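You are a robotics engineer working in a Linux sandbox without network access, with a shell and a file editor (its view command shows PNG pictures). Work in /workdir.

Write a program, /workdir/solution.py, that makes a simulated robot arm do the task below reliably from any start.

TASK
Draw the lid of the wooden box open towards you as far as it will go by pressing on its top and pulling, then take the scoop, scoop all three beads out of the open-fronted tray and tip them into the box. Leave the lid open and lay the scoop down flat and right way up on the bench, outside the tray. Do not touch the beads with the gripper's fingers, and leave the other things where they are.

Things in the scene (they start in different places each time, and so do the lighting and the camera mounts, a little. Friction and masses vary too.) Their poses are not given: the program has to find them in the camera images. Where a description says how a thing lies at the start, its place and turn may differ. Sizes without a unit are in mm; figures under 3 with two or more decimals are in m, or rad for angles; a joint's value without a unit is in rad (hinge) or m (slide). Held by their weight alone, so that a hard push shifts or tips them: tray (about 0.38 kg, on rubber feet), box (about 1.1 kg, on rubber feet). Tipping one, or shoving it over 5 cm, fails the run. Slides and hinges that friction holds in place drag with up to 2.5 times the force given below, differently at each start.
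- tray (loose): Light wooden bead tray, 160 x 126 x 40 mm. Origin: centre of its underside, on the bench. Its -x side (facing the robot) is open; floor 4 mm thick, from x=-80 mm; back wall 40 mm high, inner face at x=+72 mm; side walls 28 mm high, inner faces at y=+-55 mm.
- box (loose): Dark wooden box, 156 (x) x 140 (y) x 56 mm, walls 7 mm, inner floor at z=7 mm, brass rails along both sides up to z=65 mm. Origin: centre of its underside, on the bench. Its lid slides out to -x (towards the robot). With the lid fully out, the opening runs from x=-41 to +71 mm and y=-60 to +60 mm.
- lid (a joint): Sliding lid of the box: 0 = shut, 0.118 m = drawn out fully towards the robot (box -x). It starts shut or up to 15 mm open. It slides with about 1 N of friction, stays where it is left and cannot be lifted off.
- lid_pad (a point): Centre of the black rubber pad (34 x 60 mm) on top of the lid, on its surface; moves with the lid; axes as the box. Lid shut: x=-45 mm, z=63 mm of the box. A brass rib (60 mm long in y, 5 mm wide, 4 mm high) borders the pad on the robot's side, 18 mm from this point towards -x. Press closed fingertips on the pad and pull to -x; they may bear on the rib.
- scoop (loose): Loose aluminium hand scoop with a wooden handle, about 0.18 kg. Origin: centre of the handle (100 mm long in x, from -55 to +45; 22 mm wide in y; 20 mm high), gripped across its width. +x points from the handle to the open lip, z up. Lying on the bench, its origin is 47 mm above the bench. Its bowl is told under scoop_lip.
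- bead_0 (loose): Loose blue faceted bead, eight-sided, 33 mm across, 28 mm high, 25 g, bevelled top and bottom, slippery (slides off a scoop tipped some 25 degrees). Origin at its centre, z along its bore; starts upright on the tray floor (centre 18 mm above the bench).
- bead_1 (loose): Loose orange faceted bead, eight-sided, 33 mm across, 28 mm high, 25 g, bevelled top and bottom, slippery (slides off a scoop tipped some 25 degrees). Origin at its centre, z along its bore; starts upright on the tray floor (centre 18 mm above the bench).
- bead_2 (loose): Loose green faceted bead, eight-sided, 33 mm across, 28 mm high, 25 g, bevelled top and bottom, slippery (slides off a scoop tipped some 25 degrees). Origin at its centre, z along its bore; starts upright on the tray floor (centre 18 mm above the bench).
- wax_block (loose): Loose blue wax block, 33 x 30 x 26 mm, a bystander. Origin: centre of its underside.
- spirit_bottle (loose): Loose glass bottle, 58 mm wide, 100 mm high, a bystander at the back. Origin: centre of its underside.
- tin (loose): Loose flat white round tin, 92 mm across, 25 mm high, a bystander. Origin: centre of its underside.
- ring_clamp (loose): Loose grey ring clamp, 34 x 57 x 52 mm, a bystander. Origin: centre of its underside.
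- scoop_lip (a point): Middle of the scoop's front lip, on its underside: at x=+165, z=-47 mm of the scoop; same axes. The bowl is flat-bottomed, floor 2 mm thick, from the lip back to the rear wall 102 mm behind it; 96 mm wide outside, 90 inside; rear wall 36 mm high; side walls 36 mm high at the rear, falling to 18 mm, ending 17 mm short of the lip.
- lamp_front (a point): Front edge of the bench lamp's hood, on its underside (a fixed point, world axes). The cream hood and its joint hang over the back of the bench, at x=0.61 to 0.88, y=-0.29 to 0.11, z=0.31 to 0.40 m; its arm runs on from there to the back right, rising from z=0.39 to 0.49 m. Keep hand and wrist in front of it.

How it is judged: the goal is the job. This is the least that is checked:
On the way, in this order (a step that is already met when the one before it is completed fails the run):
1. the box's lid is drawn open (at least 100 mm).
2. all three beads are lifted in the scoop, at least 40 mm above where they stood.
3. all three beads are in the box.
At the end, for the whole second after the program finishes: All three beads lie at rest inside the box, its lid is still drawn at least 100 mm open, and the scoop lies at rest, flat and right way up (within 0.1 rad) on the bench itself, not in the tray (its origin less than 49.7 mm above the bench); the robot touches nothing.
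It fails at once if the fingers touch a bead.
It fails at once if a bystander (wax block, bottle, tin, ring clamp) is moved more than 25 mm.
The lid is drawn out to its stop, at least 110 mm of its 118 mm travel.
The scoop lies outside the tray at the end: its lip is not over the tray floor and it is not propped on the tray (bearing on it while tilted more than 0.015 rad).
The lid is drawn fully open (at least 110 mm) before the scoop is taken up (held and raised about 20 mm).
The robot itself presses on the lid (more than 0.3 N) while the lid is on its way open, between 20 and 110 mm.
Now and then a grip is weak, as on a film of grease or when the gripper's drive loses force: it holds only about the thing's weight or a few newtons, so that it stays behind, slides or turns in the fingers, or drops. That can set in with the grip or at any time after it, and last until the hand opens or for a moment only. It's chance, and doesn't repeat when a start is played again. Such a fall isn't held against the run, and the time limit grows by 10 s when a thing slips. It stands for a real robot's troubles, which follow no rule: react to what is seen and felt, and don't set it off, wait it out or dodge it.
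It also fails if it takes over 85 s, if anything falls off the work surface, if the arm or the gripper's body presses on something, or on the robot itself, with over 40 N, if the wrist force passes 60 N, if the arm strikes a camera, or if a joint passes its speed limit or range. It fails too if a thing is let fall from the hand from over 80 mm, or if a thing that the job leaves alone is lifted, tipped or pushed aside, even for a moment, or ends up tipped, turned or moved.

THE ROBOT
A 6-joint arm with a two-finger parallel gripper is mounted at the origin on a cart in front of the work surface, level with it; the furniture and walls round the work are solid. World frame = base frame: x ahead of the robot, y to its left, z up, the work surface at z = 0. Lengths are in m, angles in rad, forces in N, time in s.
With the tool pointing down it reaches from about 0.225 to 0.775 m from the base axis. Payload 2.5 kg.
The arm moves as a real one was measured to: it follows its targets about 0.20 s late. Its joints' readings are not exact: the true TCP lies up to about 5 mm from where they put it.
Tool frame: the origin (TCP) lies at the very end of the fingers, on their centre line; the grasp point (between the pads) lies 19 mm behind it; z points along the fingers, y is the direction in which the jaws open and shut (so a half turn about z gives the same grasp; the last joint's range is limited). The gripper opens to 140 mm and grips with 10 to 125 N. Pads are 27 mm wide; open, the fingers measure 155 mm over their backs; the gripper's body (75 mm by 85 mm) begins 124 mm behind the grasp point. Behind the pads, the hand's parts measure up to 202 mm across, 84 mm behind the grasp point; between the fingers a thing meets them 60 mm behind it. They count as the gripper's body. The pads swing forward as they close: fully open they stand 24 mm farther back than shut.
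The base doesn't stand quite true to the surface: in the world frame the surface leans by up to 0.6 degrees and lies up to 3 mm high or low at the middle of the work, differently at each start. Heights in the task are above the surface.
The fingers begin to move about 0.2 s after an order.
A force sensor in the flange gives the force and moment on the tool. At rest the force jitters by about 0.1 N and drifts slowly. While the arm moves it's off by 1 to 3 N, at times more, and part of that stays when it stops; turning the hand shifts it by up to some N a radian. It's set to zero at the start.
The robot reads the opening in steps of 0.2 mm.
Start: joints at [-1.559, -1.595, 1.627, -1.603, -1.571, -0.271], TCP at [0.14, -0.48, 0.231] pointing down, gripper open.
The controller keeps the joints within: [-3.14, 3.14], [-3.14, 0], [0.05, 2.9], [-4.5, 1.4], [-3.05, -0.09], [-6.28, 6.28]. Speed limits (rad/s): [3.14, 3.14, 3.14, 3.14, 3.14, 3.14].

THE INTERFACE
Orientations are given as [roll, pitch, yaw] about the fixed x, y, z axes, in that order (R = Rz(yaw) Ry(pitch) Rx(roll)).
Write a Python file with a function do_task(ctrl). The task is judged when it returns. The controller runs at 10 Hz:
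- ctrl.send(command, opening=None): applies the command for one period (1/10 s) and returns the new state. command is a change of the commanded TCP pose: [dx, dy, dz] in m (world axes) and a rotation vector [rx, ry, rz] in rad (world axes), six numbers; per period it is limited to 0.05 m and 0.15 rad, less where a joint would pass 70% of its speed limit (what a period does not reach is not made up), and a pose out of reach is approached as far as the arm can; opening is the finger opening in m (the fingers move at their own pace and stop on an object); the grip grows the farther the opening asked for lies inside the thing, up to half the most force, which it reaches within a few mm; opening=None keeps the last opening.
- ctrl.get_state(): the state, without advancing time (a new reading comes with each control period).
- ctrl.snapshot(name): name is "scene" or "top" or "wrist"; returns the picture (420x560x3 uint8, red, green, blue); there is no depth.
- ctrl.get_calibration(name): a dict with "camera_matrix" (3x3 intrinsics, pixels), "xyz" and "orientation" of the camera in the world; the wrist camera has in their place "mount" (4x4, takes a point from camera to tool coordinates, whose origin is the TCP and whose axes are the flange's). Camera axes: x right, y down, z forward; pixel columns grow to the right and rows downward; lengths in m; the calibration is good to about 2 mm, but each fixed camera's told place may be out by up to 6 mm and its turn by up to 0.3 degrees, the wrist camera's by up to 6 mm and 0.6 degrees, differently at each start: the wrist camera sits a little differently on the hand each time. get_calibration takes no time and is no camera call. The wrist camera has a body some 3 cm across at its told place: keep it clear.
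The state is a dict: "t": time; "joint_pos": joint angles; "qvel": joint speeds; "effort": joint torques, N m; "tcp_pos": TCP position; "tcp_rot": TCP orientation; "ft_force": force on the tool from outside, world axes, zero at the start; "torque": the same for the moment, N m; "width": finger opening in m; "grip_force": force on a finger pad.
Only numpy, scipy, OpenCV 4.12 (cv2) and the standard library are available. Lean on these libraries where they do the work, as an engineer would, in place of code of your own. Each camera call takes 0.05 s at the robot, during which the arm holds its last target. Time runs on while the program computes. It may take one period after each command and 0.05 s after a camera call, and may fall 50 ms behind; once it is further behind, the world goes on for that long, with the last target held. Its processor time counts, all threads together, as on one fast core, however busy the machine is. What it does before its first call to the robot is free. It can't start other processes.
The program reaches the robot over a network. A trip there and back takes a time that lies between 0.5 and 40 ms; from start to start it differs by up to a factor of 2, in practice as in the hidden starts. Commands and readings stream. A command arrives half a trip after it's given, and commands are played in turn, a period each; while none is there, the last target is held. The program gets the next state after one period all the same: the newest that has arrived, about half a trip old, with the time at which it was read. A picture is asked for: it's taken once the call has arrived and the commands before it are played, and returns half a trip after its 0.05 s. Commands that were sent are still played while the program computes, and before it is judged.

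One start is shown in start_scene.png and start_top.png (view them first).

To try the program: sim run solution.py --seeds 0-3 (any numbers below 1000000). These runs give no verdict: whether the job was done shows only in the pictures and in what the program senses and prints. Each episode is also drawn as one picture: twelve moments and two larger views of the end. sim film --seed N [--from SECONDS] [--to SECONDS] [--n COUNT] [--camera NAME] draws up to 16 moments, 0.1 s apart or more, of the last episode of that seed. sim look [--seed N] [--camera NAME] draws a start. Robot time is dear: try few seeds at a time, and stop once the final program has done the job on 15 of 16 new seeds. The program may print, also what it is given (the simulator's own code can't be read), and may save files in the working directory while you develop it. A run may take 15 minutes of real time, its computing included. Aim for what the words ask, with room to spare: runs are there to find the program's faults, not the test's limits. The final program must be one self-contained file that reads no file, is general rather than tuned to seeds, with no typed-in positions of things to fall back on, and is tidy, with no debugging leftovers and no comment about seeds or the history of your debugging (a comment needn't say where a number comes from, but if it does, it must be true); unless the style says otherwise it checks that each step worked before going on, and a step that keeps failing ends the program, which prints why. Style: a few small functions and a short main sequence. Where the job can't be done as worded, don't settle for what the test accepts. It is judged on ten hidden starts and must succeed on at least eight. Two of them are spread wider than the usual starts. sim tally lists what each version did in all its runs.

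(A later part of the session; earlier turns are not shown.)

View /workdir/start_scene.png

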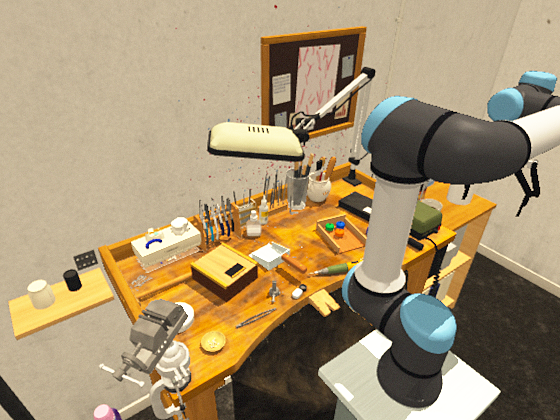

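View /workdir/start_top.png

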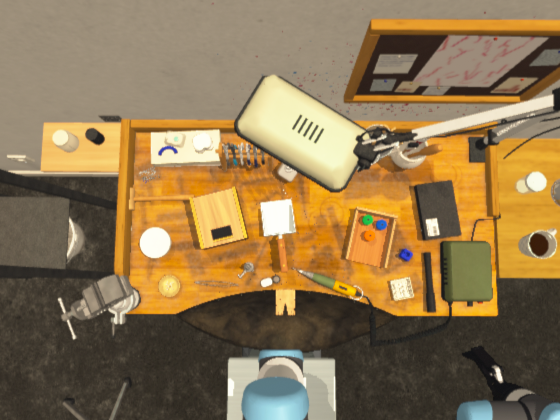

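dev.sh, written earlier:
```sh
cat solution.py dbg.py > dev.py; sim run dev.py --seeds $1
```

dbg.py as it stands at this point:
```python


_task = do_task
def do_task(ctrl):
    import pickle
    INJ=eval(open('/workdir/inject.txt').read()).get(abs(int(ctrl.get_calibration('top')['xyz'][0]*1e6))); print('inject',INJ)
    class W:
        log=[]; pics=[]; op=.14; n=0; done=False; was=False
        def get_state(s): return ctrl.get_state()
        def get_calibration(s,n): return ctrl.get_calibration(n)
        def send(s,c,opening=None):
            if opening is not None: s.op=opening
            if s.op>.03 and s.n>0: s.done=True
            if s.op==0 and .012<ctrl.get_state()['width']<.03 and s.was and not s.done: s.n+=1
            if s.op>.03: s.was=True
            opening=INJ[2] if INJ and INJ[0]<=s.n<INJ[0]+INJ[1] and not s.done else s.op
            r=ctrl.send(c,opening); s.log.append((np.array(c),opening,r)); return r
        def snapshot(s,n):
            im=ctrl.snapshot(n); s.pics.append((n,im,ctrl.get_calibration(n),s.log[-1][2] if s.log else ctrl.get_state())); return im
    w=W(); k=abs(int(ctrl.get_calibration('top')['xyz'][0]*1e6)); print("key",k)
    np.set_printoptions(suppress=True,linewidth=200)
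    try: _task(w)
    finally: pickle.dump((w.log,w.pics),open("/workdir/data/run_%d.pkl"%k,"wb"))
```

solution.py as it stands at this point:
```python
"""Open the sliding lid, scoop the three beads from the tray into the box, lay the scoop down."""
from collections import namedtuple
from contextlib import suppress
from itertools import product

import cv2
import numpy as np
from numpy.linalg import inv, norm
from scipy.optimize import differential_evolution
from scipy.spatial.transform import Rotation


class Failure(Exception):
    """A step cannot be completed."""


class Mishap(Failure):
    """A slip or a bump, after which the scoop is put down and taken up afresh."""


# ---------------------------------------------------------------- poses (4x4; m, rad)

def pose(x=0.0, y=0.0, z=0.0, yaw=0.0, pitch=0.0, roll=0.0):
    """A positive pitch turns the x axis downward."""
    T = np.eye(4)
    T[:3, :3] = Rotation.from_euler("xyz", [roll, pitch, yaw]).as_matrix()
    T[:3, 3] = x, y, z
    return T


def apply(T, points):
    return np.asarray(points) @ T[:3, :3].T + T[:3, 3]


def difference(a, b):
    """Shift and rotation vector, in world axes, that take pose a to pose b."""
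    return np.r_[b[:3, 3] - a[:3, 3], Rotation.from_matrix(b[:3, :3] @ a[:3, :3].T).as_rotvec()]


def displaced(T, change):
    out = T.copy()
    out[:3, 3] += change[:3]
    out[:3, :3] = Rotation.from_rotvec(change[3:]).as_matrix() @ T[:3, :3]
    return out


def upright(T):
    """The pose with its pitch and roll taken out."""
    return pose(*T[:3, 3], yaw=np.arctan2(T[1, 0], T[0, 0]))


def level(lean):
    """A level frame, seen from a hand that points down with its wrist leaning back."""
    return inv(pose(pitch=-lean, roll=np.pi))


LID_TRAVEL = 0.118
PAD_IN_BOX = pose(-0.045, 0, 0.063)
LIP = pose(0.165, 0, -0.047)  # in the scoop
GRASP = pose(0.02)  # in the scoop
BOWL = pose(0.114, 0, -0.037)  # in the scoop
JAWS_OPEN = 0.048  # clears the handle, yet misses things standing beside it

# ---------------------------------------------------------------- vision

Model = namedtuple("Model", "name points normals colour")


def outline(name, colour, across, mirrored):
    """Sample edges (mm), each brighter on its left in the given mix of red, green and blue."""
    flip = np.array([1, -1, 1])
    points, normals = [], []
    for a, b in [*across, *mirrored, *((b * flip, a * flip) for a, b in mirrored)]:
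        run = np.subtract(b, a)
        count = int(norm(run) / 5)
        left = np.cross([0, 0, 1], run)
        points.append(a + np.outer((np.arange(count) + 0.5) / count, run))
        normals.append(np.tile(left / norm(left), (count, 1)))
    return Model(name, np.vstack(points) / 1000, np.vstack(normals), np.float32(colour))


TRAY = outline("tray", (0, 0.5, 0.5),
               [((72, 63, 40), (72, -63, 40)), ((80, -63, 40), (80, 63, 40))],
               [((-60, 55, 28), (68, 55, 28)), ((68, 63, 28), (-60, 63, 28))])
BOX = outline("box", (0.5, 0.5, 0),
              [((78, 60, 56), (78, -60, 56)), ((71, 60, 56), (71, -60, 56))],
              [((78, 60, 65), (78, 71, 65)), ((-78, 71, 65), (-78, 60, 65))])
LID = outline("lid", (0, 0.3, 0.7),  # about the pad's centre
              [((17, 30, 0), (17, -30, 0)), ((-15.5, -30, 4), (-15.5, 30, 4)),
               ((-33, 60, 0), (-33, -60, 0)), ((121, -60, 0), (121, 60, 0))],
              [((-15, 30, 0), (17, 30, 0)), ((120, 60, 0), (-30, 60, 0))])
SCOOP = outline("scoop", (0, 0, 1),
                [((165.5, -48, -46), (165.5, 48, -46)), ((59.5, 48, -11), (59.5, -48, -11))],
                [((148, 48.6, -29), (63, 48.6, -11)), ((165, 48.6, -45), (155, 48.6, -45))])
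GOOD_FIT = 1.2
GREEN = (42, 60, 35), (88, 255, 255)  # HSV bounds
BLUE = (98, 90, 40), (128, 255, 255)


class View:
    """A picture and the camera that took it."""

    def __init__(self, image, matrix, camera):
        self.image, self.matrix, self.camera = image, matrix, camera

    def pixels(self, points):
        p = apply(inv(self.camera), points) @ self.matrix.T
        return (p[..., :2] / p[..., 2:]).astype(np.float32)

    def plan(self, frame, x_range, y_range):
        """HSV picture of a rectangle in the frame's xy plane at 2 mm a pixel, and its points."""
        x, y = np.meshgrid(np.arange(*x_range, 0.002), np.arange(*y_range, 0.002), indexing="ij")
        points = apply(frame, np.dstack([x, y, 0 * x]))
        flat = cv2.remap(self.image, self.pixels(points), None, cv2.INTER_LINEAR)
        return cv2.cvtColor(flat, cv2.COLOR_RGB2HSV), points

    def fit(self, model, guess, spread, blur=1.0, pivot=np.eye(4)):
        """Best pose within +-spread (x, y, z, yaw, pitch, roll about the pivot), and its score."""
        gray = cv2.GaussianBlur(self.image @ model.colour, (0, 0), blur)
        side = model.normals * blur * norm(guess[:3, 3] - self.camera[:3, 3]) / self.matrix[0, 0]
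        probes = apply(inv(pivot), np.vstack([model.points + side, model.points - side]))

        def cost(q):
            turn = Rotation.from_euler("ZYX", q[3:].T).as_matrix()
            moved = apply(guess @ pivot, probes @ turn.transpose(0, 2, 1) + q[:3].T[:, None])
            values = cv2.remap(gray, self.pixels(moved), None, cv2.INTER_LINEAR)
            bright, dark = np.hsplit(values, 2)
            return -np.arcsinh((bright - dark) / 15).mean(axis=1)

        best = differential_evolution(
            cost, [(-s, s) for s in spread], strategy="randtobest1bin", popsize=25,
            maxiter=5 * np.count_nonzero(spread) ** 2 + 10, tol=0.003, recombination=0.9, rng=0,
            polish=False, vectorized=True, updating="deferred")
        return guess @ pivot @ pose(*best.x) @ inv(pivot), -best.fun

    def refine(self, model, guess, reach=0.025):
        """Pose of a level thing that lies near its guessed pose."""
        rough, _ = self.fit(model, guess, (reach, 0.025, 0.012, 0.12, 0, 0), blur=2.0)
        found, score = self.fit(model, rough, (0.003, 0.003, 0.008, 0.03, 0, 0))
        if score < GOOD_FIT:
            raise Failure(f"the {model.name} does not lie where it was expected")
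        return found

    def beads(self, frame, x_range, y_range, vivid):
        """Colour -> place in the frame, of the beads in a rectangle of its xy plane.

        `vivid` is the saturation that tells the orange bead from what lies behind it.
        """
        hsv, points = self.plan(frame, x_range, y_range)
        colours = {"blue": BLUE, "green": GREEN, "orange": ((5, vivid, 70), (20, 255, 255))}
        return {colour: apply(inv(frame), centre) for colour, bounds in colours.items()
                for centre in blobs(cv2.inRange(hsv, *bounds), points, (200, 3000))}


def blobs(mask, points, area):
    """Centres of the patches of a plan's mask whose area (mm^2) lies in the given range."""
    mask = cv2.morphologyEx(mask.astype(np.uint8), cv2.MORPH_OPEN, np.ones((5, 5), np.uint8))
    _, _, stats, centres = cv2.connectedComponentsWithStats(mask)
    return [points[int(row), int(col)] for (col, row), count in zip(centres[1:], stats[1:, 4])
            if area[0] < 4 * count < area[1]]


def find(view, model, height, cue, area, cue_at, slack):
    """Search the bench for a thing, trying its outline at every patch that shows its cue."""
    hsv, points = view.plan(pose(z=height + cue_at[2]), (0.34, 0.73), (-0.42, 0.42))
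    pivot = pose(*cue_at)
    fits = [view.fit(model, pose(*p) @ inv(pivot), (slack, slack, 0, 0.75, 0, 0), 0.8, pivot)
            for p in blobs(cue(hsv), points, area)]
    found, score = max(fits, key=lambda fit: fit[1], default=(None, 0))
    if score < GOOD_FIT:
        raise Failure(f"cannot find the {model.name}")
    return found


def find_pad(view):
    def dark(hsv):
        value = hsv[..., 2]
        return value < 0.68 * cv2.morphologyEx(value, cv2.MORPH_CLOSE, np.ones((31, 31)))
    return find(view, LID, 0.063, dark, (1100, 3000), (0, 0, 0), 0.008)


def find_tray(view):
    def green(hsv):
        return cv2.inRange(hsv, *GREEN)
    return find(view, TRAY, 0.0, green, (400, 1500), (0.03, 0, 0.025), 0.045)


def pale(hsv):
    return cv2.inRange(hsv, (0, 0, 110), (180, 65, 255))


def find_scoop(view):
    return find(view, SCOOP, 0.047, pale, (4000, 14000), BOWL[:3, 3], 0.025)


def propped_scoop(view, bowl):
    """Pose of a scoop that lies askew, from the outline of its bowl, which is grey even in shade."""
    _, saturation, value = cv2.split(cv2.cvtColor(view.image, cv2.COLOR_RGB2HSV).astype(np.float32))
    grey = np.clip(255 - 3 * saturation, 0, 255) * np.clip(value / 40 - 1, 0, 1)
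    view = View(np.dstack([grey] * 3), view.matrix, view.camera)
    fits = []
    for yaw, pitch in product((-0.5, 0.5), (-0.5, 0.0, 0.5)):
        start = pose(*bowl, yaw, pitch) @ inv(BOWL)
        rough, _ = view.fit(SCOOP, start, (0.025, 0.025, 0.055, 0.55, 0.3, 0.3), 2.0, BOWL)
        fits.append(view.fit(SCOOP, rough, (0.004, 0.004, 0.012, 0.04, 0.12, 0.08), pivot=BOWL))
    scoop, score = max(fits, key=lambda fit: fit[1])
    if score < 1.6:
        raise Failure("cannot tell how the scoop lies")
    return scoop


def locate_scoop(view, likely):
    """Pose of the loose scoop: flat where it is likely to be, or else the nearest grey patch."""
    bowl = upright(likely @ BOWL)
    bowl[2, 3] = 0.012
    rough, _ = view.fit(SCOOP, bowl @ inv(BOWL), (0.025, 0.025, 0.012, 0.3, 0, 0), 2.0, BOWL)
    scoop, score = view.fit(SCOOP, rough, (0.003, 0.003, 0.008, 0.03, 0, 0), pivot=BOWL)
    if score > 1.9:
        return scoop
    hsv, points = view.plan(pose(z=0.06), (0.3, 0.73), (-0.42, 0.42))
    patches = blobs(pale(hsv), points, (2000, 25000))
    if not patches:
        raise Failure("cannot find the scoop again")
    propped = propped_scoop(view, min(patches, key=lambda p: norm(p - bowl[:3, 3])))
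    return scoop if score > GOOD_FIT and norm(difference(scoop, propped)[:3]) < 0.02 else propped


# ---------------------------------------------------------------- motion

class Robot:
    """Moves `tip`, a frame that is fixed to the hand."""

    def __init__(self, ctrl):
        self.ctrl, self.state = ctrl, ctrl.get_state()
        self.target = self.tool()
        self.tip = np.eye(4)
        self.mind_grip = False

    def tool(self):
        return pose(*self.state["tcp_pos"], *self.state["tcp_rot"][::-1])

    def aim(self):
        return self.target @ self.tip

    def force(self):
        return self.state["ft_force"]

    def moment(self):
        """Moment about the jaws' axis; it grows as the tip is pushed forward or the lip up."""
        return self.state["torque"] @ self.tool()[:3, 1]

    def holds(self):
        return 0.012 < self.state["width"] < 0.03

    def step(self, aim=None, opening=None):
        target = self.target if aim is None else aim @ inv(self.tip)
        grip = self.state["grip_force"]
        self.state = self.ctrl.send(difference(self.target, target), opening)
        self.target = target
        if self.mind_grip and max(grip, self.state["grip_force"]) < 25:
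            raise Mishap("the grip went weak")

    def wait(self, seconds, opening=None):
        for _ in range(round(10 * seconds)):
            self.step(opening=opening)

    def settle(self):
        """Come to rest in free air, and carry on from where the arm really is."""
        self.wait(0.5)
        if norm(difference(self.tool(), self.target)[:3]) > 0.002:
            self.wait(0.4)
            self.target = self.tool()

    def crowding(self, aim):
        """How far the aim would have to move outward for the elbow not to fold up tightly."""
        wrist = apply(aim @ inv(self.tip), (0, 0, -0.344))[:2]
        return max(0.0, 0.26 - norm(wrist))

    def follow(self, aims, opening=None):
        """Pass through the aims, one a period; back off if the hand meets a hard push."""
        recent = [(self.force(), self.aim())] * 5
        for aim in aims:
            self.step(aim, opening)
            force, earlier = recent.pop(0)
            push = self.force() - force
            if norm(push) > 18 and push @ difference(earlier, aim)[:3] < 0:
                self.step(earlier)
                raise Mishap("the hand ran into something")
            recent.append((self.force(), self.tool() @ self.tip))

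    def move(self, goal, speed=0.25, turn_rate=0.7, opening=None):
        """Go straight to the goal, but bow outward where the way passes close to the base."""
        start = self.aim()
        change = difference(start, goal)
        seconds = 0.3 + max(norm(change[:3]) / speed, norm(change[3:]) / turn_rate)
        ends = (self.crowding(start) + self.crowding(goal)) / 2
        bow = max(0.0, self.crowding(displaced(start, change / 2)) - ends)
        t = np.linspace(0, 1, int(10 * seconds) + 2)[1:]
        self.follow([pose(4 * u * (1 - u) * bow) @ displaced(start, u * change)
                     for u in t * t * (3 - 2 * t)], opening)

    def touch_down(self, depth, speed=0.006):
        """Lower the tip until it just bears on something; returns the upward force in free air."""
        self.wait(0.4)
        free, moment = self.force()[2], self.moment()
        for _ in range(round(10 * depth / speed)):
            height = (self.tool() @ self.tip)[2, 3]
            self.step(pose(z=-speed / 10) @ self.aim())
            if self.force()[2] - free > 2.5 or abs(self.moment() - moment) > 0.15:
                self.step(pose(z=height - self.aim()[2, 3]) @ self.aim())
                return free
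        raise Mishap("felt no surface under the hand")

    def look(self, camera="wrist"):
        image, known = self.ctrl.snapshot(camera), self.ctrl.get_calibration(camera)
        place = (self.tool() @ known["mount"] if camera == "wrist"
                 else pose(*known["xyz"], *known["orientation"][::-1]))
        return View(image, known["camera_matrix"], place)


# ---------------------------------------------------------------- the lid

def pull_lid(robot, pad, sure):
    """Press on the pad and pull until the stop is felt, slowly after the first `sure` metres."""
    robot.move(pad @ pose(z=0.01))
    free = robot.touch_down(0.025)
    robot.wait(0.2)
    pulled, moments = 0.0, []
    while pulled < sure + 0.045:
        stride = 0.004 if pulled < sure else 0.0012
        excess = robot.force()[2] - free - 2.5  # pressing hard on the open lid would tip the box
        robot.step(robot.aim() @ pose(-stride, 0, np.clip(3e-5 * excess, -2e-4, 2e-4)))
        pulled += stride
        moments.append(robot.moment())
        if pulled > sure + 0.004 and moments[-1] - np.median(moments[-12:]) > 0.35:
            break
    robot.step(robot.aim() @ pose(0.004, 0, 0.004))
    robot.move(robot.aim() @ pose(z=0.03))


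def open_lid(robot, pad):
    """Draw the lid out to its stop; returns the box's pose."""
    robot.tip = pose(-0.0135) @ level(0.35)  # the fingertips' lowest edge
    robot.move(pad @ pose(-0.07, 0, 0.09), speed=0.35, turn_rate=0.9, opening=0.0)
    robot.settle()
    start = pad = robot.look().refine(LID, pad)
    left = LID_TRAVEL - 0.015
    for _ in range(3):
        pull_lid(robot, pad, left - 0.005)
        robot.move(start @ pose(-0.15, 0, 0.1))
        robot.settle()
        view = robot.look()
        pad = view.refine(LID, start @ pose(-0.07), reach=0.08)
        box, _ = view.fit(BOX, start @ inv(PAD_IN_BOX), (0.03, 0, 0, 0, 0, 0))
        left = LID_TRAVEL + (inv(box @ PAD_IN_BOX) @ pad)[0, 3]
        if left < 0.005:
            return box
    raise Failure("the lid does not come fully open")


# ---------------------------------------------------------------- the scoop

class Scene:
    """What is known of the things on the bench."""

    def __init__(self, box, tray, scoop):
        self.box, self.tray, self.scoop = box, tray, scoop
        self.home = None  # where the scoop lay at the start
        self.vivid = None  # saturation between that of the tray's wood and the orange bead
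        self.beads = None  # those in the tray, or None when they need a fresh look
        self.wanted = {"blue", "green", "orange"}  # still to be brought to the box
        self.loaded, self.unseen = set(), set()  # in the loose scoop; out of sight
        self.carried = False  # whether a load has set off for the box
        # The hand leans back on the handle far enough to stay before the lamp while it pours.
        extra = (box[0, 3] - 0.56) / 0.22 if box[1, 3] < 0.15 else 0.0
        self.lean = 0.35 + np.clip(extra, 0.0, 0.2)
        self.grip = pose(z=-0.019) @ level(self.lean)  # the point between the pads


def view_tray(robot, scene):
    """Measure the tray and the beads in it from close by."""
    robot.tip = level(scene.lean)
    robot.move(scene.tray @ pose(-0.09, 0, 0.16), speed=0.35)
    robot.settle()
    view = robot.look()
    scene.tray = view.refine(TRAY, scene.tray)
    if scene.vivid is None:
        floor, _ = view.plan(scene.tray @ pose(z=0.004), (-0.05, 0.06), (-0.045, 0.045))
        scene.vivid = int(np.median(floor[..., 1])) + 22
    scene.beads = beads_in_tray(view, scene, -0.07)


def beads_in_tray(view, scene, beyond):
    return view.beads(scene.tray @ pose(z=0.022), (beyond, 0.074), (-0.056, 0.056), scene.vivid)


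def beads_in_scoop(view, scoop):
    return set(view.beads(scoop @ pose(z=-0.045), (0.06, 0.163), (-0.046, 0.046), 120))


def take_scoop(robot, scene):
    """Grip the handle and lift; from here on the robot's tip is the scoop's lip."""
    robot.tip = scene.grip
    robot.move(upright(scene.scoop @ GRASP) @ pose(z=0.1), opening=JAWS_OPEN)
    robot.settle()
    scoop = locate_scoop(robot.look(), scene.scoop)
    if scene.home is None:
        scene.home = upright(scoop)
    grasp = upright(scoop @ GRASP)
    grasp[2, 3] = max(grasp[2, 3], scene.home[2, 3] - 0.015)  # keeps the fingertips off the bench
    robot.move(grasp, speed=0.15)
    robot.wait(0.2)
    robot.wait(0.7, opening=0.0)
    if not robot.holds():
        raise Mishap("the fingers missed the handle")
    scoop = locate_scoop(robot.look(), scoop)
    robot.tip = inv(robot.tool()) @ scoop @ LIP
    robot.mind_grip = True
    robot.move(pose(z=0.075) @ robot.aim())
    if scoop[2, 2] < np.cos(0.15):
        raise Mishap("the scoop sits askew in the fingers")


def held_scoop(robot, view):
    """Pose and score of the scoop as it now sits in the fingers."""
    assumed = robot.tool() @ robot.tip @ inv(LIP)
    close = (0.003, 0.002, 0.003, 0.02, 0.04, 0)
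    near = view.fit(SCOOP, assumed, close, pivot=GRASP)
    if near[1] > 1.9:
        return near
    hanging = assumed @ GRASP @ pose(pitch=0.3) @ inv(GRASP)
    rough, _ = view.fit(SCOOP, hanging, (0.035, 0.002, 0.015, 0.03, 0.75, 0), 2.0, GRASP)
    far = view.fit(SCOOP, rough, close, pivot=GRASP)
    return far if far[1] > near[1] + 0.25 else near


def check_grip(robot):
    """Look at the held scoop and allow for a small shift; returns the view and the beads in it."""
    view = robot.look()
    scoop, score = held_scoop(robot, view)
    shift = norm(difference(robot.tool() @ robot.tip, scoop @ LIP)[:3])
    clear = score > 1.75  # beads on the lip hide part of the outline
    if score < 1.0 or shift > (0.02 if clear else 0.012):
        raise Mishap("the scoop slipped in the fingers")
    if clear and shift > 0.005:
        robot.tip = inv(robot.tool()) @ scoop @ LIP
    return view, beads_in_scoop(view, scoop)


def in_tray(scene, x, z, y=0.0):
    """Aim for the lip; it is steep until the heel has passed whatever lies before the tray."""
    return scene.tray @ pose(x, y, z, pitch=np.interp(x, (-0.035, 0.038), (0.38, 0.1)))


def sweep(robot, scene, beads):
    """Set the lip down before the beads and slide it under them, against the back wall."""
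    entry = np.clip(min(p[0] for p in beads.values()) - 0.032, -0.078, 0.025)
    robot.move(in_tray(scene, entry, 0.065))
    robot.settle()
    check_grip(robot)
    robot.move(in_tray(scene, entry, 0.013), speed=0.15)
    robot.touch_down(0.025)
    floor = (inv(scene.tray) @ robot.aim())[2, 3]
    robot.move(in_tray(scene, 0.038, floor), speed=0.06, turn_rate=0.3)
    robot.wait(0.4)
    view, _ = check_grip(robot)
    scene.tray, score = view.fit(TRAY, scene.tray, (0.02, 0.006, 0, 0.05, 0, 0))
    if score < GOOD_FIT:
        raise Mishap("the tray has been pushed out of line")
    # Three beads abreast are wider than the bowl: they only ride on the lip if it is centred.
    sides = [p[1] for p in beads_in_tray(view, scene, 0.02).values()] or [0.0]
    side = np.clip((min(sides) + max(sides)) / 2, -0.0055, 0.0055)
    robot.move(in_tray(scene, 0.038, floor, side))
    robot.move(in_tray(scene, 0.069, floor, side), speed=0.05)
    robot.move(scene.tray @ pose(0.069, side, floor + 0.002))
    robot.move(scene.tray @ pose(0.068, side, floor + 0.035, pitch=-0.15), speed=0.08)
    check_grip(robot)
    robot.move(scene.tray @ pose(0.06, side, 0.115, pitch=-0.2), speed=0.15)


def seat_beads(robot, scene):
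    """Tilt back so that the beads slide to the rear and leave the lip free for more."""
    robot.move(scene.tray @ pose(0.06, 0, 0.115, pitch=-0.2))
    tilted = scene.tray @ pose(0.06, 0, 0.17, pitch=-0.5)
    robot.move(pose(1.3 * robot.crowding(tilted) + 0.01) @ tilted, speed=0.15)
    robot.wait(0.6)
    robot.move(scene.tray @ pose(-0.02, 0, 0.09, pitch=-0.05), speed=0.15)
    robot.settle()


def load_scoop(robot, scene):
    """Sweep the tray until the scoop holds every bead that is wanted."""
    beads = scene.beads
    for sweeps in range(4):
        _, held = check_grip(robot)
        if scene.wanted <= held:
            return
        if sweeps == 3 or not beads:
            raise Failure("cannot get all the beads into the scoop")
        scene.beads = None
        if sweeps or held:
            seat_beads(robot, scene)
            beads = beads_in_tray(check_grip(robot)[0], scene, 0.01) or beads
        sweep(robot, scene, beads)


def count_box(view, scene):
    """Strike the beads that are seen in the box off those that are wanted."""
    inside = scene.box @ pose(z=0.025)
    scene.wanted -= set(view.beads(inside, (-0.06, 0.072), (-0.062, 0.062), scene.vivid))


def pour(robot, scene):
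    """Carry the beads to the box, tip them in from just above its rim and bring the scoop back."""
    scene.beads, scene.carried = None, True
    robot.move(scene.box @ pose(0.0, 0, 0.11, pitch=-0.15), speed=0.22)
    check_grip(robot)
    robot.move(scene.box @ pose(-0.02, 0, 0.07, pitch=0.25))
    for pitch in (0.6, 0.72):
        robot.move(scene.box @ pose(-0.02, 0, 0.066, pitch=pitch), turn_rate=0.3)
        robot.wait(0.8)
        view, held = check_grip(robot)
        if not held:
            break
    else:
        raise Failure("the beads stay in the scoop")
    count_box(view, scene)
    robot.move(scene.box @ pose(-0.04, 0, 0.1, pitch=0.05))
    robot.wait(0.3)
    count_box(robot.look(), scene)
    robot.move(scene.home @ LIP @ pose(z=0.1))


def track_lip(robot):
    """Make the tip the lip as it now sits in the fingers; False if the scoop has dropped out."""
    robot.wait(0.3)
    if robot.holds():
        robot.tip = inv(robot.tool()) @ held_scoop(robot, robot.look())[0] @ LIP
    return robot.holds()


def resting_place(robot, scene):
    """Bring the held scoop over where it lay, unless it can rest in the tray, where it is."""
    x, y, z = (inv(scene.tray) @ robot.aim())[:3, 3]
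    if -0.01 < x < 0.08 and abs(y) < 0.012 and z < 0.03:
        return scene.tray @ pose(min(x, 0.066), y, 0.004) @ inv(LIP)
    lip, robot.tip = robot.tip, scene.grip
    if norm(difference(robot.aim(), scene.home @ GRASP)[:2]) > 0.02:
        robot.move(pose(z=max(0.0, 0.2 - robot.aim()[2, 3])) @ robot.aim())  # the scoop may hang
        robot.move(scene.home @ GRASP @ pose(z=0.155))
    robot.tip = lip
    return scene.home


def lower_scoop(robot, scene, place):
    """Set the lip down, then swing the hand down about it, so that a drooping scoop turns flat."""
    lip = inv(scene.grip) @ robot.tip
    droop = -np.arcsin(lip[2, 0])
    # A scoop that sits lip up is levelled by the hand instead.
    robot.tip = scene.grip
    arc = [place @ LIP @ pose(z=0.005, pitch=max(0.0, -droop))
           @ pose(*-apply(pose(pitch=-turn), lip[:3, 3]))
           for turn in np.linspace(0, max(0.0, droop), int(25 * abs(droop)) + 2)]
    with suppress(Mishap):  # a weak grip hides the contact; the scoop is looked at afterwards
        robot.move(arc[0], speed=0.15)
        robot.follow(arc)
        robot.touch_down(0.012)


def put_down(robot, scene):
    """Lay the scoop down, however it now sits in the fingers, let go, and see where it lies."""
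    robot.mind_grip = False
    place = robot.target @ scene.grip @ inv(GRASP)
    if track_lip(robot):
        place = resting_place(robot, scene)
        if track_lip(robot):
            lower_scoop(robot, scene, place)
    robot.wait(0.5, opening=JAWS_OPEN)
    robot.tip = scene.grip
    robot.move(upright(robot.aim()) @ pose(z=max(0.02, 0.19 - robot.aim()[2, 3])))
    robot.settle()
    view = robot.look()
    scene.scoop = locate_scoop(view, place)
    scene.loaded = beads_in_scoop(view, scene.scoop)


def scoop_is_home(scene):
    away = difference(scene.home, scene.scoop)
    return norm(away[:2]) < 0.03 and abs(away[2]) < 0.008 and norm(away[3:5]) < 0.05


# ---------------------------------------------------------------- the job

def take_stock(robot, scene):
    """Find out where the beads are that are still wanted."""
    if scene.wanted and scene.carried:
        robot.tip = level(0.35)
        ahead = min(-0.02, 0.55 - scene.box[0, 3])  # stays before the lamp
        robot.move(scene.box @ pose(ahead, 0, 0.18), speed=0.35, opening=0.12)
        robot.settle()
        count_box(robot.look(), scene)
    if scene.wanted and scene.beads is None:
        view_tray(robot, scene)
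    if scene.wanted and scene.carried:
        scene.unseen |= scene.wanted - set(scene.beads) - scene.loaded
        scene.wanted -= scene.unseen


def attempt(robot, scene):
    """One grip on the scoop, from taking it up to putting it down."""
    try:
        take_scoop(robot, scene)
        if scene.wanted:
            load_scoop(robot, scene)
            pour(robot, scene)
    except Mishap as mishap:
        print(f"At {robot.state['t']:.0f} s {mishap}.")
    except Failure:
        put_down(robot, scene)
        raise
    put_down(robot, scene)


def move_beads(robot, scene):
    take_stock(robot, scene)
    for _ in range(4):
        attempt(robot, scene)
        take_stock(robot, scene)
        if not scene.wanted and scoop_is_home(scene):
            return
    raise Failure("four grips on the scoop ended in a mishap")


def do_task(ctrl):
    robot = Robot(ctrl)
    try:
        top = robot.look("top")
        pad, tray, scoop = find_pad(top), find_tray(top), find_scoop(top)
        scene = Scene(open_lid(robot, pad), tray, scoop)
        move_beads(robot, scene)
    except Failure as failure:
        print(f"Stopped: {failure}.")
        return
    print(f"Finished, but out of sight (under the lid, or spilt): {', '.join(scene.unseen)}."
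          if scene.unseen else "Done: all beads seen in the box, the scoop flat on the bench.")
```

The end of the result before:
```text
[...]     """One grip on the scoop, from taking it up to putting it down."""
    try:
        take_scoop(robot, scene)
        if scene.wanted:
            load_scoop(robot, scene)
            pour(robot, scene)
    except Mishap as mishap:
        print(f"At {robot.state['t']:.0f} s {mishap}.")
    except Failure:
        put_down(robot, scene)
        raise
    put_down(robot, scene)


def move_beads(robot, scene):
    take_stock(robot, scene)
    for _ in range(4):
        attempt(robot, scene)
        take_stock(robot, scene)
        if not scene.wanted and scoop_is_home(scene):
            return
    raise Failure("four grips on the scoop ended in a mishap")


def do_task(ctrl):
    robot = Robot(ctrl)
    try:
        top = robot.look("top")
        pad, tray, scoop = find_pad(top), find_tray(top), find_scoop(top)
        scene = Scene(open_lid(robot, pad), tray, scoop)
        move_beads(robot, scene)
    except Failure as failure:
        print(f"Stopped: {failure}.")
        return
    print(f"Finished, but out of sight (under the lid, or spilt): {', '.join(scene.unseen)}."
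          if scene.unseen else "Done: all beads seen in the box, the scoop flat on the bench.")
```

```bash
cd /workdir; python3 - <<'E'
s=open('debug_version.py').read()
def R(a,b):
    global s
    assert a in s,a
    s=s.replace(a,b)
R("GOOD_FIT = 1.2","GOOD_FIT = 1.0")
R("if score < 1.0 or","if score < GOOD_FIT or")
R("(0.38, 0.1)","(0.5, 0.1)")
R("speed=0.06, turn_rate=0.3)","speed=0.06, turn_rate=0.35)")
R('''    robot.move(scene.tray @ pose(0.069, side, floor + 0.002))
    robot.move(scene.tray @ pose(0.068, side, floor + 0.035, pitch=-0.15), speed=0.08)
''','''    # The lip rises along the wall as the scoop tilts back, which keeps the handle's end high.
    robot.move(scene.tray @ pose(0.068, side, floor + 0.02), speed=0.06)
    robot.move(scene.tray @ pose(0.067, side, floor + 0.05, pitch=-0.12), speed=0.08)
''')
R("Pose of a scoop that lies askew, from the outline of its bowl, which is grey even in shade.","Pose of a scoop that lies askew, from the outline of its grey bowl.")
R('''    # A scoop that sits lip up is levelled by the hand instead.
    robot.tip = scene.grip
''','''    robot.tip = scene.grip
    # A scoop that sits lip up is levelled by the hand instead.
''')
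R("(0, 0, -0.344))[:2]","(0, 0, -0.344))[:2]  # centre of the arm's wrist")
open('debug_version.py','w').write(s)
open('solution.py','w').write(''.join(l for l in s.splitlines(True) if not l.rstrip().endswith('#D')))
d=open('dbg.py').read()
d=d.replace("    try: _task(w)\n","""    try:
        _task(w); r=Robot(w); r.move(pose(.45,0,.25)@inv(level(.35))); r.move(pose(.25,-.45,.25,-.9)@inv(level(0)),speed=.3); r.wait(.4); r.look('top')
""")
open('dbg.py','w').write(d)
E
echo '{}' > inject.txt; sh dev.sh 5,15,3,8 > out.txt; grep -v "  find\|drawn\|fit \|locate 2\|inject None\|printed\|scores 1.[4-9]" out.txt
python3 - <<'E'
import pickle,cv2,numpy as np,glob
rows=[]
for k in (385267,385825,394874,389111):
    log,P=pickle.load(open('data/run_%d.pkl'%k,'rb')); a,b=P[0][1],P[-1][1]
    rows.append(np.hstack([cv2.resize(i[150:310,120:440,::-1],None,fx=2,fy=2,interpolation=2) for i in (a,b,cv2.absdiff(a,b)*2)]))
cv2.imwrite('m.png',np.vstack(rows))
for f in sorted(glob.glob('data/run_*')):
    log,P=pickle.load(open(f,'rb')); i=next((i for i,(c,o,s) in enumerate(log) if s['t']>7 and abs(c[2]-.004)<1e-6),None)
    if i: F=np.array([l[2]['ft_force'][2] for l in log]); print(round(F[i-12:i-3].mean()-F[i+4:i+9].mean(),1),end=' ')
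E
```

View /workdir/m.png

```text
seed 5: ran (49.28 s, 0.82 s of it while the program computed)
  peaks (forces smoothed over 0.04 s; joint_speed as a share of its limit): {'wrist_N': 9.2, 'joint_speed': 0.43}
    key 385267
    left -0.0017 1.94
    beads {'blue': [42.0, 18.0], 'green': [44.0, -20.0], 'orange': [4.0, 14.0]}
      grip 19.8 {}
      grip 21.6 {}
      grip 27.1 {'orange': [150.0, 14.0]}
    sweep -0.028 0.0003 2.07 [ 0.02  -0.02   0.014] 192
      grip 30.0 {'blue': [154.0, 18.0], 'green': [152.0, -22.0], 'orange': [126.0, 10.0]}
      grip 30.9 {'blue': [154.0, 18.0], 'green': [152.0, -22.0], 'orange': [126.0, 10.0]}
      grip 33.4 {'blue': [154.0, 18.0], 'green': [152.0, -22.0], 'orange': [124.0, 10.0]}
      grip 36.6 {}
    droop 0.014 [ 0.145 -0.002 -0.05 ]
    Done: all beads seen in the box, the scoop flat on the bench.
seed 15: ran (49.54 s, 1.36 s of it while the program computed)
  peaks (forces smoothed over 0.04 s; joint_speed as a share of its limit): {'wrist_N': 7.6, 'joint_speed': 0.47}
    key 385825
    left -0.0016 1.71
    beads {'blue': [0.0, 4.0], 'green': [44.0, 18.0], 'orange': [44.0, -24.0]}
      grip 20.0 {}
      grip 22.0 {}
      grip 27.3 {}
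    sweep -0.032 0.0023 1.97 [ 0.002  0.034 -0.028] 184
      grip 30.2 {'blue': [158.0, -2.0], 'green': [156.0, 32.0], 'orange': [156.0, -34.0]}
      grip 31.4 {'blue': [156.0, -2.0], 'green': [156.0, 32.0], 'orange': [156.0, -34.0]}
      grip 33.6 {'blue': [154.0, 0.0], 'green': [156.0, 32.0], 'orange': [154.0, -36.0]}
      grip 37.0 {}
    droop 0.014 [ 0.147  0.006 -0.049]
    Done: all beads seen in the box, the scoop flat on the bench.
seed 3: ran (50.66 s, 1.61 s of it while the program computed)
  peaks (forces smoothed over 0.04 s; joint_speed as a share of its limit): {'wrist_N': 9.03, 'joint_speed': 0.4}
    key 394874
    left -0.0007 1.31
    beads {'blue': [46.0, -22.0], 'green': [-2.0, -2.0], 'orange': [46.0, 20.0]}
      grip 20.5 {}
      grip 22.4 {}
      grip 27.7 {}
    sweep -0.034 0.0027 1.93 [-0.028  0.002  0.032] 182
       scores 1.35 1.26 [-0.005  0.     0.007 -0.    -0.171 -0.01 ]
      grip 30.6 {'blue': [156.0, -34.0], 'green': [156.0, 0.0], 'orange': [156.0, 32.0]}
      grip 31.6 {'blue': [154.0, -34.0], 'green': [154.0, 0.0], 'orange': [156.0, 32.0]}
      grip 34.5 {'blue': [156.0, -34.0], 'green': [156.0, 0.0], 'orange': [156.0, 32.0]}
      grip 38.0 {}
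    droop 0.027 [ 0.145  0.001 -0.054]
    Done: all beads seen in the box, the scoop flat on the bench.
seed 8: ran (50.41 s, 1.23 s of it while the program computed)
  peaks (forces smoothed over 0.04 s; joint_speed as a share of its limit): {'wrist_N': 7.37, 'joint_speed': 0.53}
    key 389111
    left -0.0016 1.96
    beads {'blue': [42.0, 22.0], 'green': [42.0, -22.0], 'orange': [2.0, 2.0]}
      grip 20.6 {}
      grip 22.3 {}
      grip 27.3 {}
    sweep -0.03 0.004 2.0 [ 0.036 -0.026  0.006] 194
      grip 30.3 {'blue': [154.0, 32.0], 'green': [154.0, -34.0], 'orange': [154.0, -2.0]}
      grip 31.3 {'blue': [154.0, 32.0], 'green': [154.0, -34.0], 'orange': [154.0, -2.0]}
      grip 33.9 {'blue': [154.0, 32.0], 'green': [154.0, -34.0], 'orange': [154.0, -2.0]}
      grip 37.3 {}
    droop 0.019 [ 0.145  0.001 -0.051]
    Done: all beads seen in the box, the scoop flat on the bench.
4 run
2.6 2.9 2.9 3.3 3.6 3.6 3.1 2.8 3.2 4.4 3.6 3.0 2.4 3.6 3.3 4.4 3.6 3.7 3.6 3.6
```

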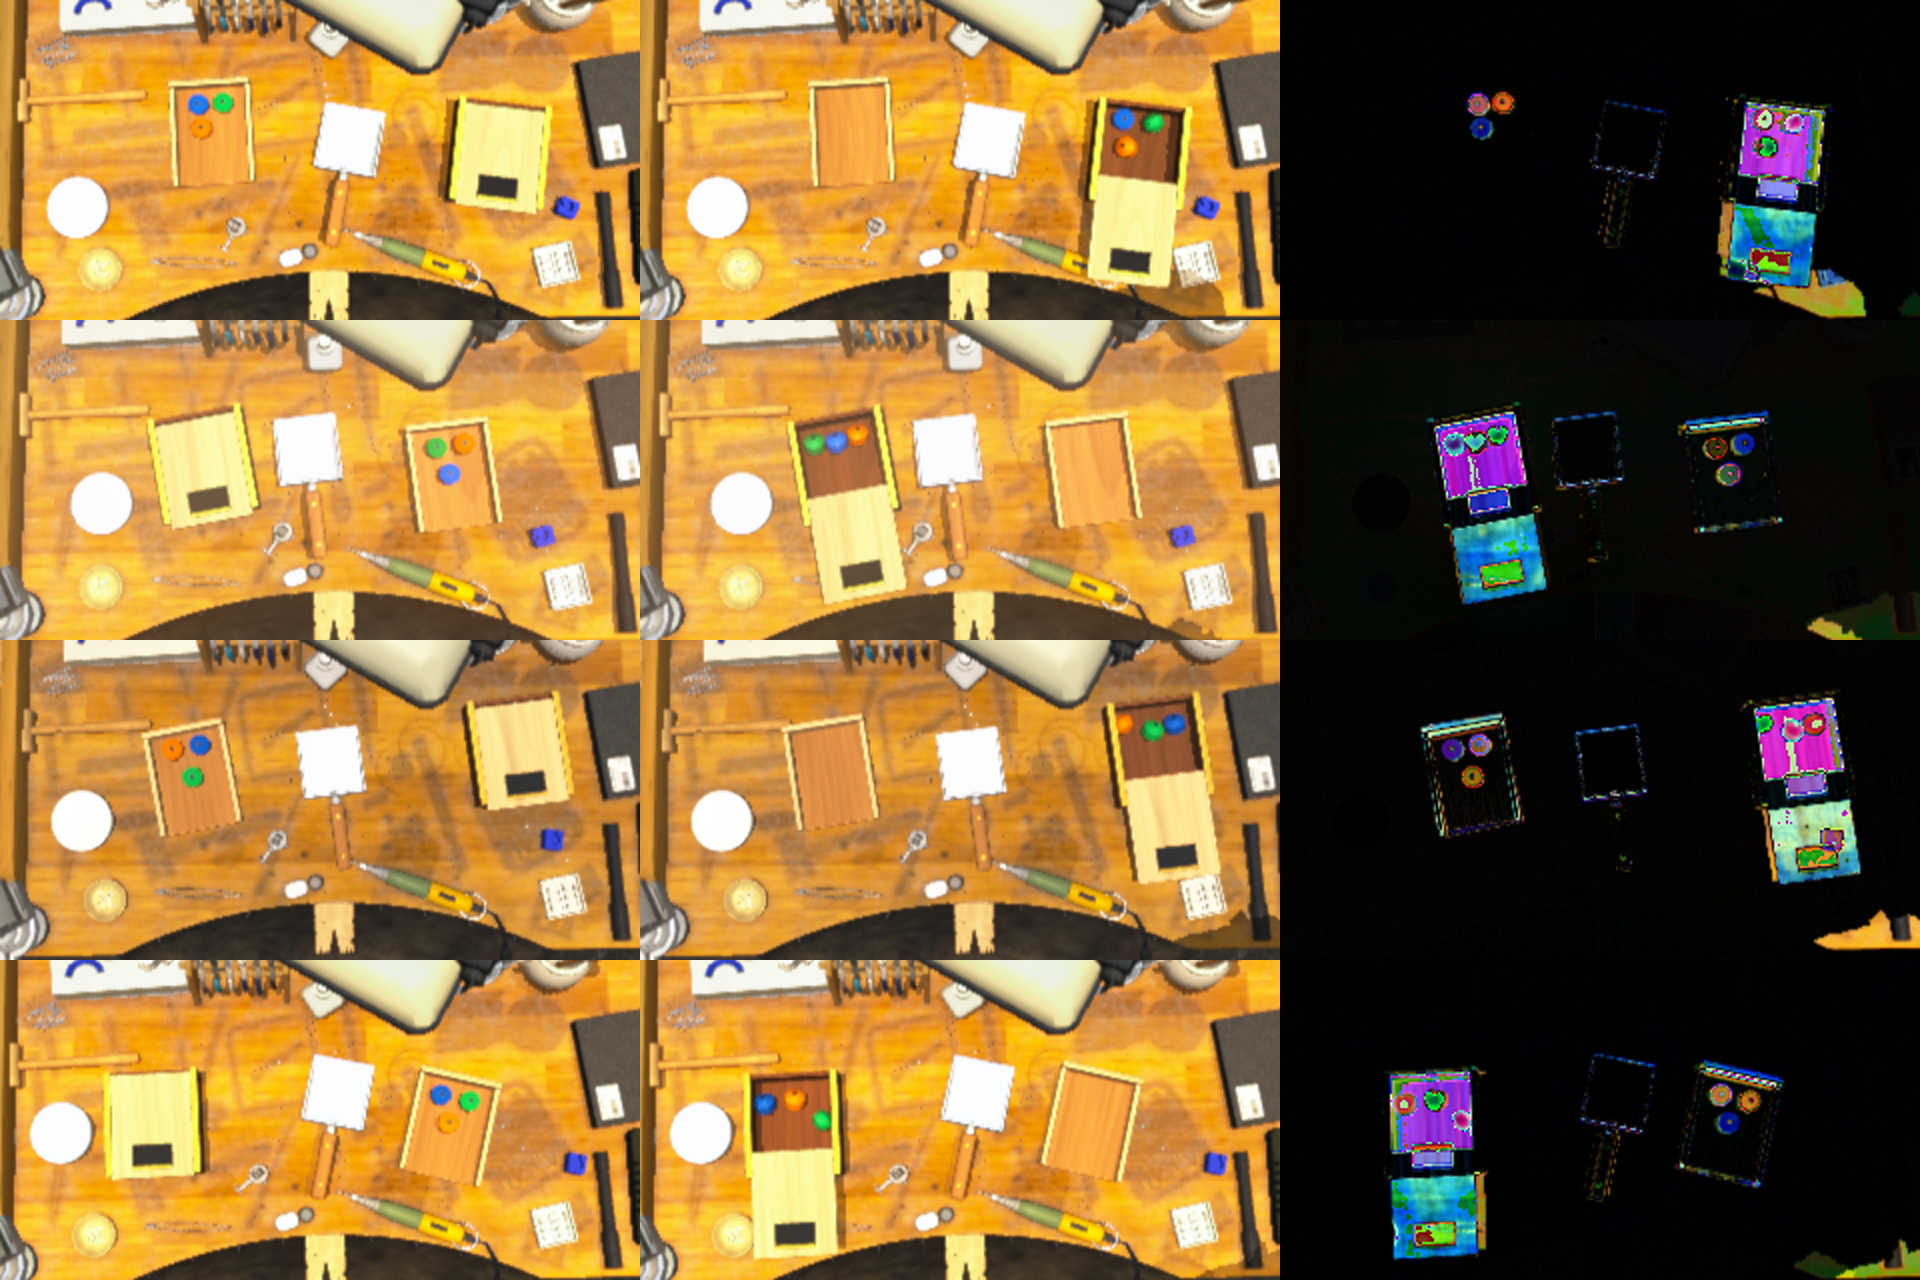

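```bash
cd /workdir; python3 - <<'E'
import pickle
from solution import *
T=lambda s:pose(*s['tcp_pos'],*s['tcp_rot'][::-1])
for k in (385825,394874,389111,377853,420729):
    P=[(View(im,c['camera_matrix'],T(s)@c['mount']),s) for n,im,c,s in pickle.load(open('data/run_%d.pkl'%k,'rb'))[1] if n=='wrist' and .012<s['width']<.03]
    g=inv(T(P[0][1]))@find_scoop(P[0][0]); g=inv(T(P[0][1]))@locate_scoop(P[0][0],T(P[0][1])@g); o=[]
    for v,s in P[-8:-3]:
        sc,_=v.fit(SCOOP,T(s)@g,(0.003,0.002,0.003,0.02,0.04,0),pivot=GRASP)
        h,_=v.plan(sc@pose(z=-.045),(.06,.163),(-.046,.046))
        o.append([int(4*(cv2.morphologyEx(cv2.inRange(h,*b),cv2.MORPH_OPEN,np.ones((5,5)))>0).sum()) for b in (BLUE,GREEN,((5,120,70),(20,255,255)))])
    print(k,o)
E
sim run solution.py --seeds 100-107 | grep -v printed
```

```text
385825 [[0, 0, 0], [284, 320, 368], [292, 292, 376], [380, 300, 380], [0, 0, 0]]
394874 [[0, 0, 0], [392, 364, 304], [392, 368, 304], [456, 448, 344], [0, 0, 0]]
389111 [[0, 0, 0], [392, 436, 480], [384, 408, 464], [376, 408, 464], [0, 0, 0]]
377853 [[0, 0, 0], [236, 404, 332], [228, 404, 332], [212, 404, 352], [0, 0, 0]]
420729 [[0, 0, 0], [228, 400, 368], [248, 408, 364], [232, 412, 372], [0, 0, 0]]
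seed 100: ran (45.29 s, 0.97 s of it while the program computed)
  peaks (forces smoothed over 0.04 s; joint_speed as a share of its limit): {'wrist_N': 7.02, 'joint_speed': 0.49}
    Done: all beads seen in the box, the scoop flat on the bench.
seed 101: ran (47.36 s, 1.09 s of it while the program computed)
  peaks (forces smoothed over 0.04 s; joint_speed as a share of its limit): {'wrist_N': 7.86, 'joint_speed': 0.54}
    Done: all beads seen in the box, the scoop flat on the bench.
seed 102: ran (45.9 s, 1.38 s of it while the program computed)
  peaks (forces smoothed over 0.04 s; joint_speed as a share of its limit): {'wrist_N': 8.58, 'joint_speed': 0.5}
    Done: all beads seen in the box, the scoop flat on the bench.
seed 103: ran (47.23 s, 1.22 s of it while the program computed)
  peaks (forces smoothed over 0.04 s; joint_speed as a share of its limit): {'wrist_N': 6.41, 'joint_speed': 0.49}
    Done: all beads seen in the box, the scoop flat on the bench.
seed 104: ran (45.38 s, 1.39 s of it while the program computed)
  peaks (forces smoothed over 0.04 s; joint_speed as a share of its limit): {'wrist_N': 8.19, 'joint_speed': 0.49}
    Done: all beads seen in the box, the scoop flat on the bench.
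seed 105: ran (47.89 s, 1.57 s of it while the program computed)
  peaks (forces smoothed over 0.04 s; joint_speed as a share of its limit): {'wrist_N': 8.73, 'joint_speed': 0.46}
    Done: all beads seen in the box, the scoop flat on the bench.
seed 106: ran (48.23 s, 1.43 s of it while the program computed)
  peaks (forces smoothed over 0.04 s; joint_speed as a share of its limit): {'wrist_N': 8.5, 'joint_speed': 0.48}
    Done: all beads seen in the box, the scoop flat on the bench.
seed 107: ran (44.98 s, 0.91 s of it while the program computed)
  peaks (forces smoothed over 0.04 s; joint_speed as a share of its limit): {'wrist_N': 7.23, 'joint_speed': 0.44}
    Done: all beads seen in the box, the scoop flat on the bench.
seed 100 drawn, picture: /workdir/pics/film_75_100.png
seed 101 drawn, picture: /workdir/pics/film_75_101.png
seed 102 drawn, picture: /workdir/pics/film_75_102.png
seed 103 drawn, picture: /workdir/pics/film_75_103.png
seed 104 drawn, picture: /workdir/pics/film_75_104.png
seed 105 drawn, picture: /workdir/pics/film_75_105.png
seed 106 drawn, picture: /workdir/pics/film_75_106.png
seed 107 drawn, picture: /workdir/pics/film_75_107.png
8 run
```

```bash
cd /workdir; python3 - <<'E'
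for f in ('solution.py','debug_version.py'):
    s=open(f).read()
    for a,b in (("def beads(self, frame, x_range, y_range, vivid):","def beads(self, frame, x_range, y_range, vivid, least=200):"),
      ("        `vivid` is the saturation that tells the orange bead from what lies behind it.\n","        `vivid` is the saturation that tells the orange bead from what lies behind it,\n        `least` the area (mm^2) of a bead that has to show.\n"),
      ("points, (200, 3000))}","points, (least, 3000))}"),
      ("(-0.046, 0.046), 120))\n","(-0.046, 0.046), 120, least=100))\n")):
        assert a in s; s=s.replace(a,b)
    open(f,'w').write(s)
E
sim run solution.py --seeds 200-207 | grep -v "printed\|drawn"; sim run solution.py --seeds 208-215 | grep -v "printed\|drawn"; ls pics | grep "_2[01][0-9].png"
```

```text
seed 200: ran (47.28 s, 1.19 s of it while the program computed)
  peaks (forces smoothed over 0.04 s; joint_speed as a share of its limit): {'wrist_N': 7.21, 'joint_speed': 0.41}
    Done: all beads seen in the box, the scoop flat on the bench.
seed 201: ran (46.25 s, 1.33 s of it while the program computed)
  peaks (forces smoothed over 0.04 s; joint_speed as a share of its limit): {'wrist_N': 8.74, 'joint_speed': 0.43}
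    Done: all beads seen in the box, the scoop flat on the bench.
seed 202: ran (47.44 s, 1.12 s of it while the program computed)
  peaks (forces smoothed over 0.04 s; joint_speed as a share of its limit): {'wrist_N': 7.79, 'joint_speed': 0.53}
    Done: all beads seen in the box, the scoop flat on the bench.
seed 203: ran (46.85 s, 1.53 s of it while the program computed)
  peaks (forces smoothed over 0.04 s; joint_speed as a share of its limit): {'wrist_N': 9.78, 'joint_speed': 0.6}
    Done: all beads seen in the box, the scoop flat on the bench.
seed 204: ran (46.41 s, 1.05 s of it while the program computed)
  peaks (forces smoothed over 0.04 s; joint_speed as a share of its limit): {'wrist_N': 8.76, 'joint_speed': 0.5}
    Done: all beads seen in the box, the scoop flat on the bench.
seed 205: ran (46.81 s, 1.53 s of it while the program computed)
  peaks (forces smoothed over 0.04 s; joint_speed as a share of its limit): {'wrist_N': 6.93, 'joint_speed': 0.5}
    Done: all beads seen in the box, the scoop flat on the bench.
seed 206: ran (47.43 s, 1.07 s of it while the program computed)
  peaks (forces smoothed over 0.04 s; joint_speed as a share of its limit): {'wrist_N': 6.8, 'joint_speed': 0.43}
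    Done: all beads seen in the box, the scoop flat on the bench.
seed 207: ran (52.09 s, 1.3 s of it while the program computed)
  peaks (forces smoothed over 0.04 s; joint_speed as a share of its limit): {'wrist_N': 7.87, 'joint_speed': 0.55}
    Finished, but out of sight (under the lid, or spilt): blue.
8 run
seed 208: ran (47.68 s, 1.1 s of it while the program computed)
  peaks (forces smoothed over 0.04 s; joint_speed as a share of its limit): {'wrist_N': 8.78, 'joint_speed': 0.51}
    Done: all beads seen in the box, the scoop flat on the bench.
seed 209: ran (48.46 s, 0.92 s of it while the program computed)
  peaks (forces smoothed over 0.04 s; joint_speed as a share of its limit): {'wrist_N': 6.59, 'joint_speed': 0.5}
    Done: all beads seen in the box, the scoop flat on the bench.
seed 210: ran (56.23 s, 1.09 s of it while the program computed)
  peaks (forces smoothed over 0.04 s; joint_speed as a share of its limit): {'wrist_N': 21.1, 'joint_speed': 0.52}
    At 19 s the grip went weak.
    Done: all beads seen in the box, the scoop flat on the bench.
seed 211: ran (103.05 s, 6.87 s of it while the program computed)
  peaks (forces smoothed over 0.04 s; joint_speed as a share of its limit): {'wrist_N': 7.09, 'joint_speed': 0.42}
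    At 37 s the tray has been pushed out of line.
    At 48 s the grip went weak.
    At 61 s the scoop sits askew in the fingers.
    Done: all beads seen in the box, the scoop flat on the bench.
seed 212: ran (57.8 s, 1.38 s of it while the program computed)
  peaks (forces smoothed over 0.04 s; joint_speed as a share of its limit): {'wrist_N': 7.96, 'joint_speed': 0.4}
    At 18 s the grip went weak.
    Finished, but out of sight (under the lid, or spilt): blue.
seed 213: ran (49.28 s, 0.89 s of it while the program computed)
  peaks (forces smoothed over 0.04 s; joint_speed as a share of its limit): {'wrist_N': 7.98, 'joint_speed': 0.6}
    Finished, but out of sight (under the lid, or spilt): orange.
seed 214: ran (45.83 s, 1.2 s of it while the program computed)
  peaks (forces smoothed over 0.04 s; joint_speed as a share of its limit): {'wrist_N': 7.41, 'joint_speed': 0.43}
    Done: all beads seen in the box, the scoop flat on the bench.
seed 215: ran (46.0 s, 0.8 s of it while the program computed)
  peaks (forces smoothed over 0.04 s; joint_speed as a share of its limit): {'wrist_N': 7.14, 'joint_speed': 0.53}
    Done: all beads seen in the box, the scoop flat on the bench.
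8 run
film_83_200.png
film_83_201.png
film_83_202.png
film_83_203.png
film_83_204.png
film_83_205.png
film_83_206.png
film_83_207.png
film_91_208.png
film_91_209.png
film_91_210.png
film_91_211.png
film_91_212.png
film_91_213.png
film_91_214.png
film_91_215.png
```

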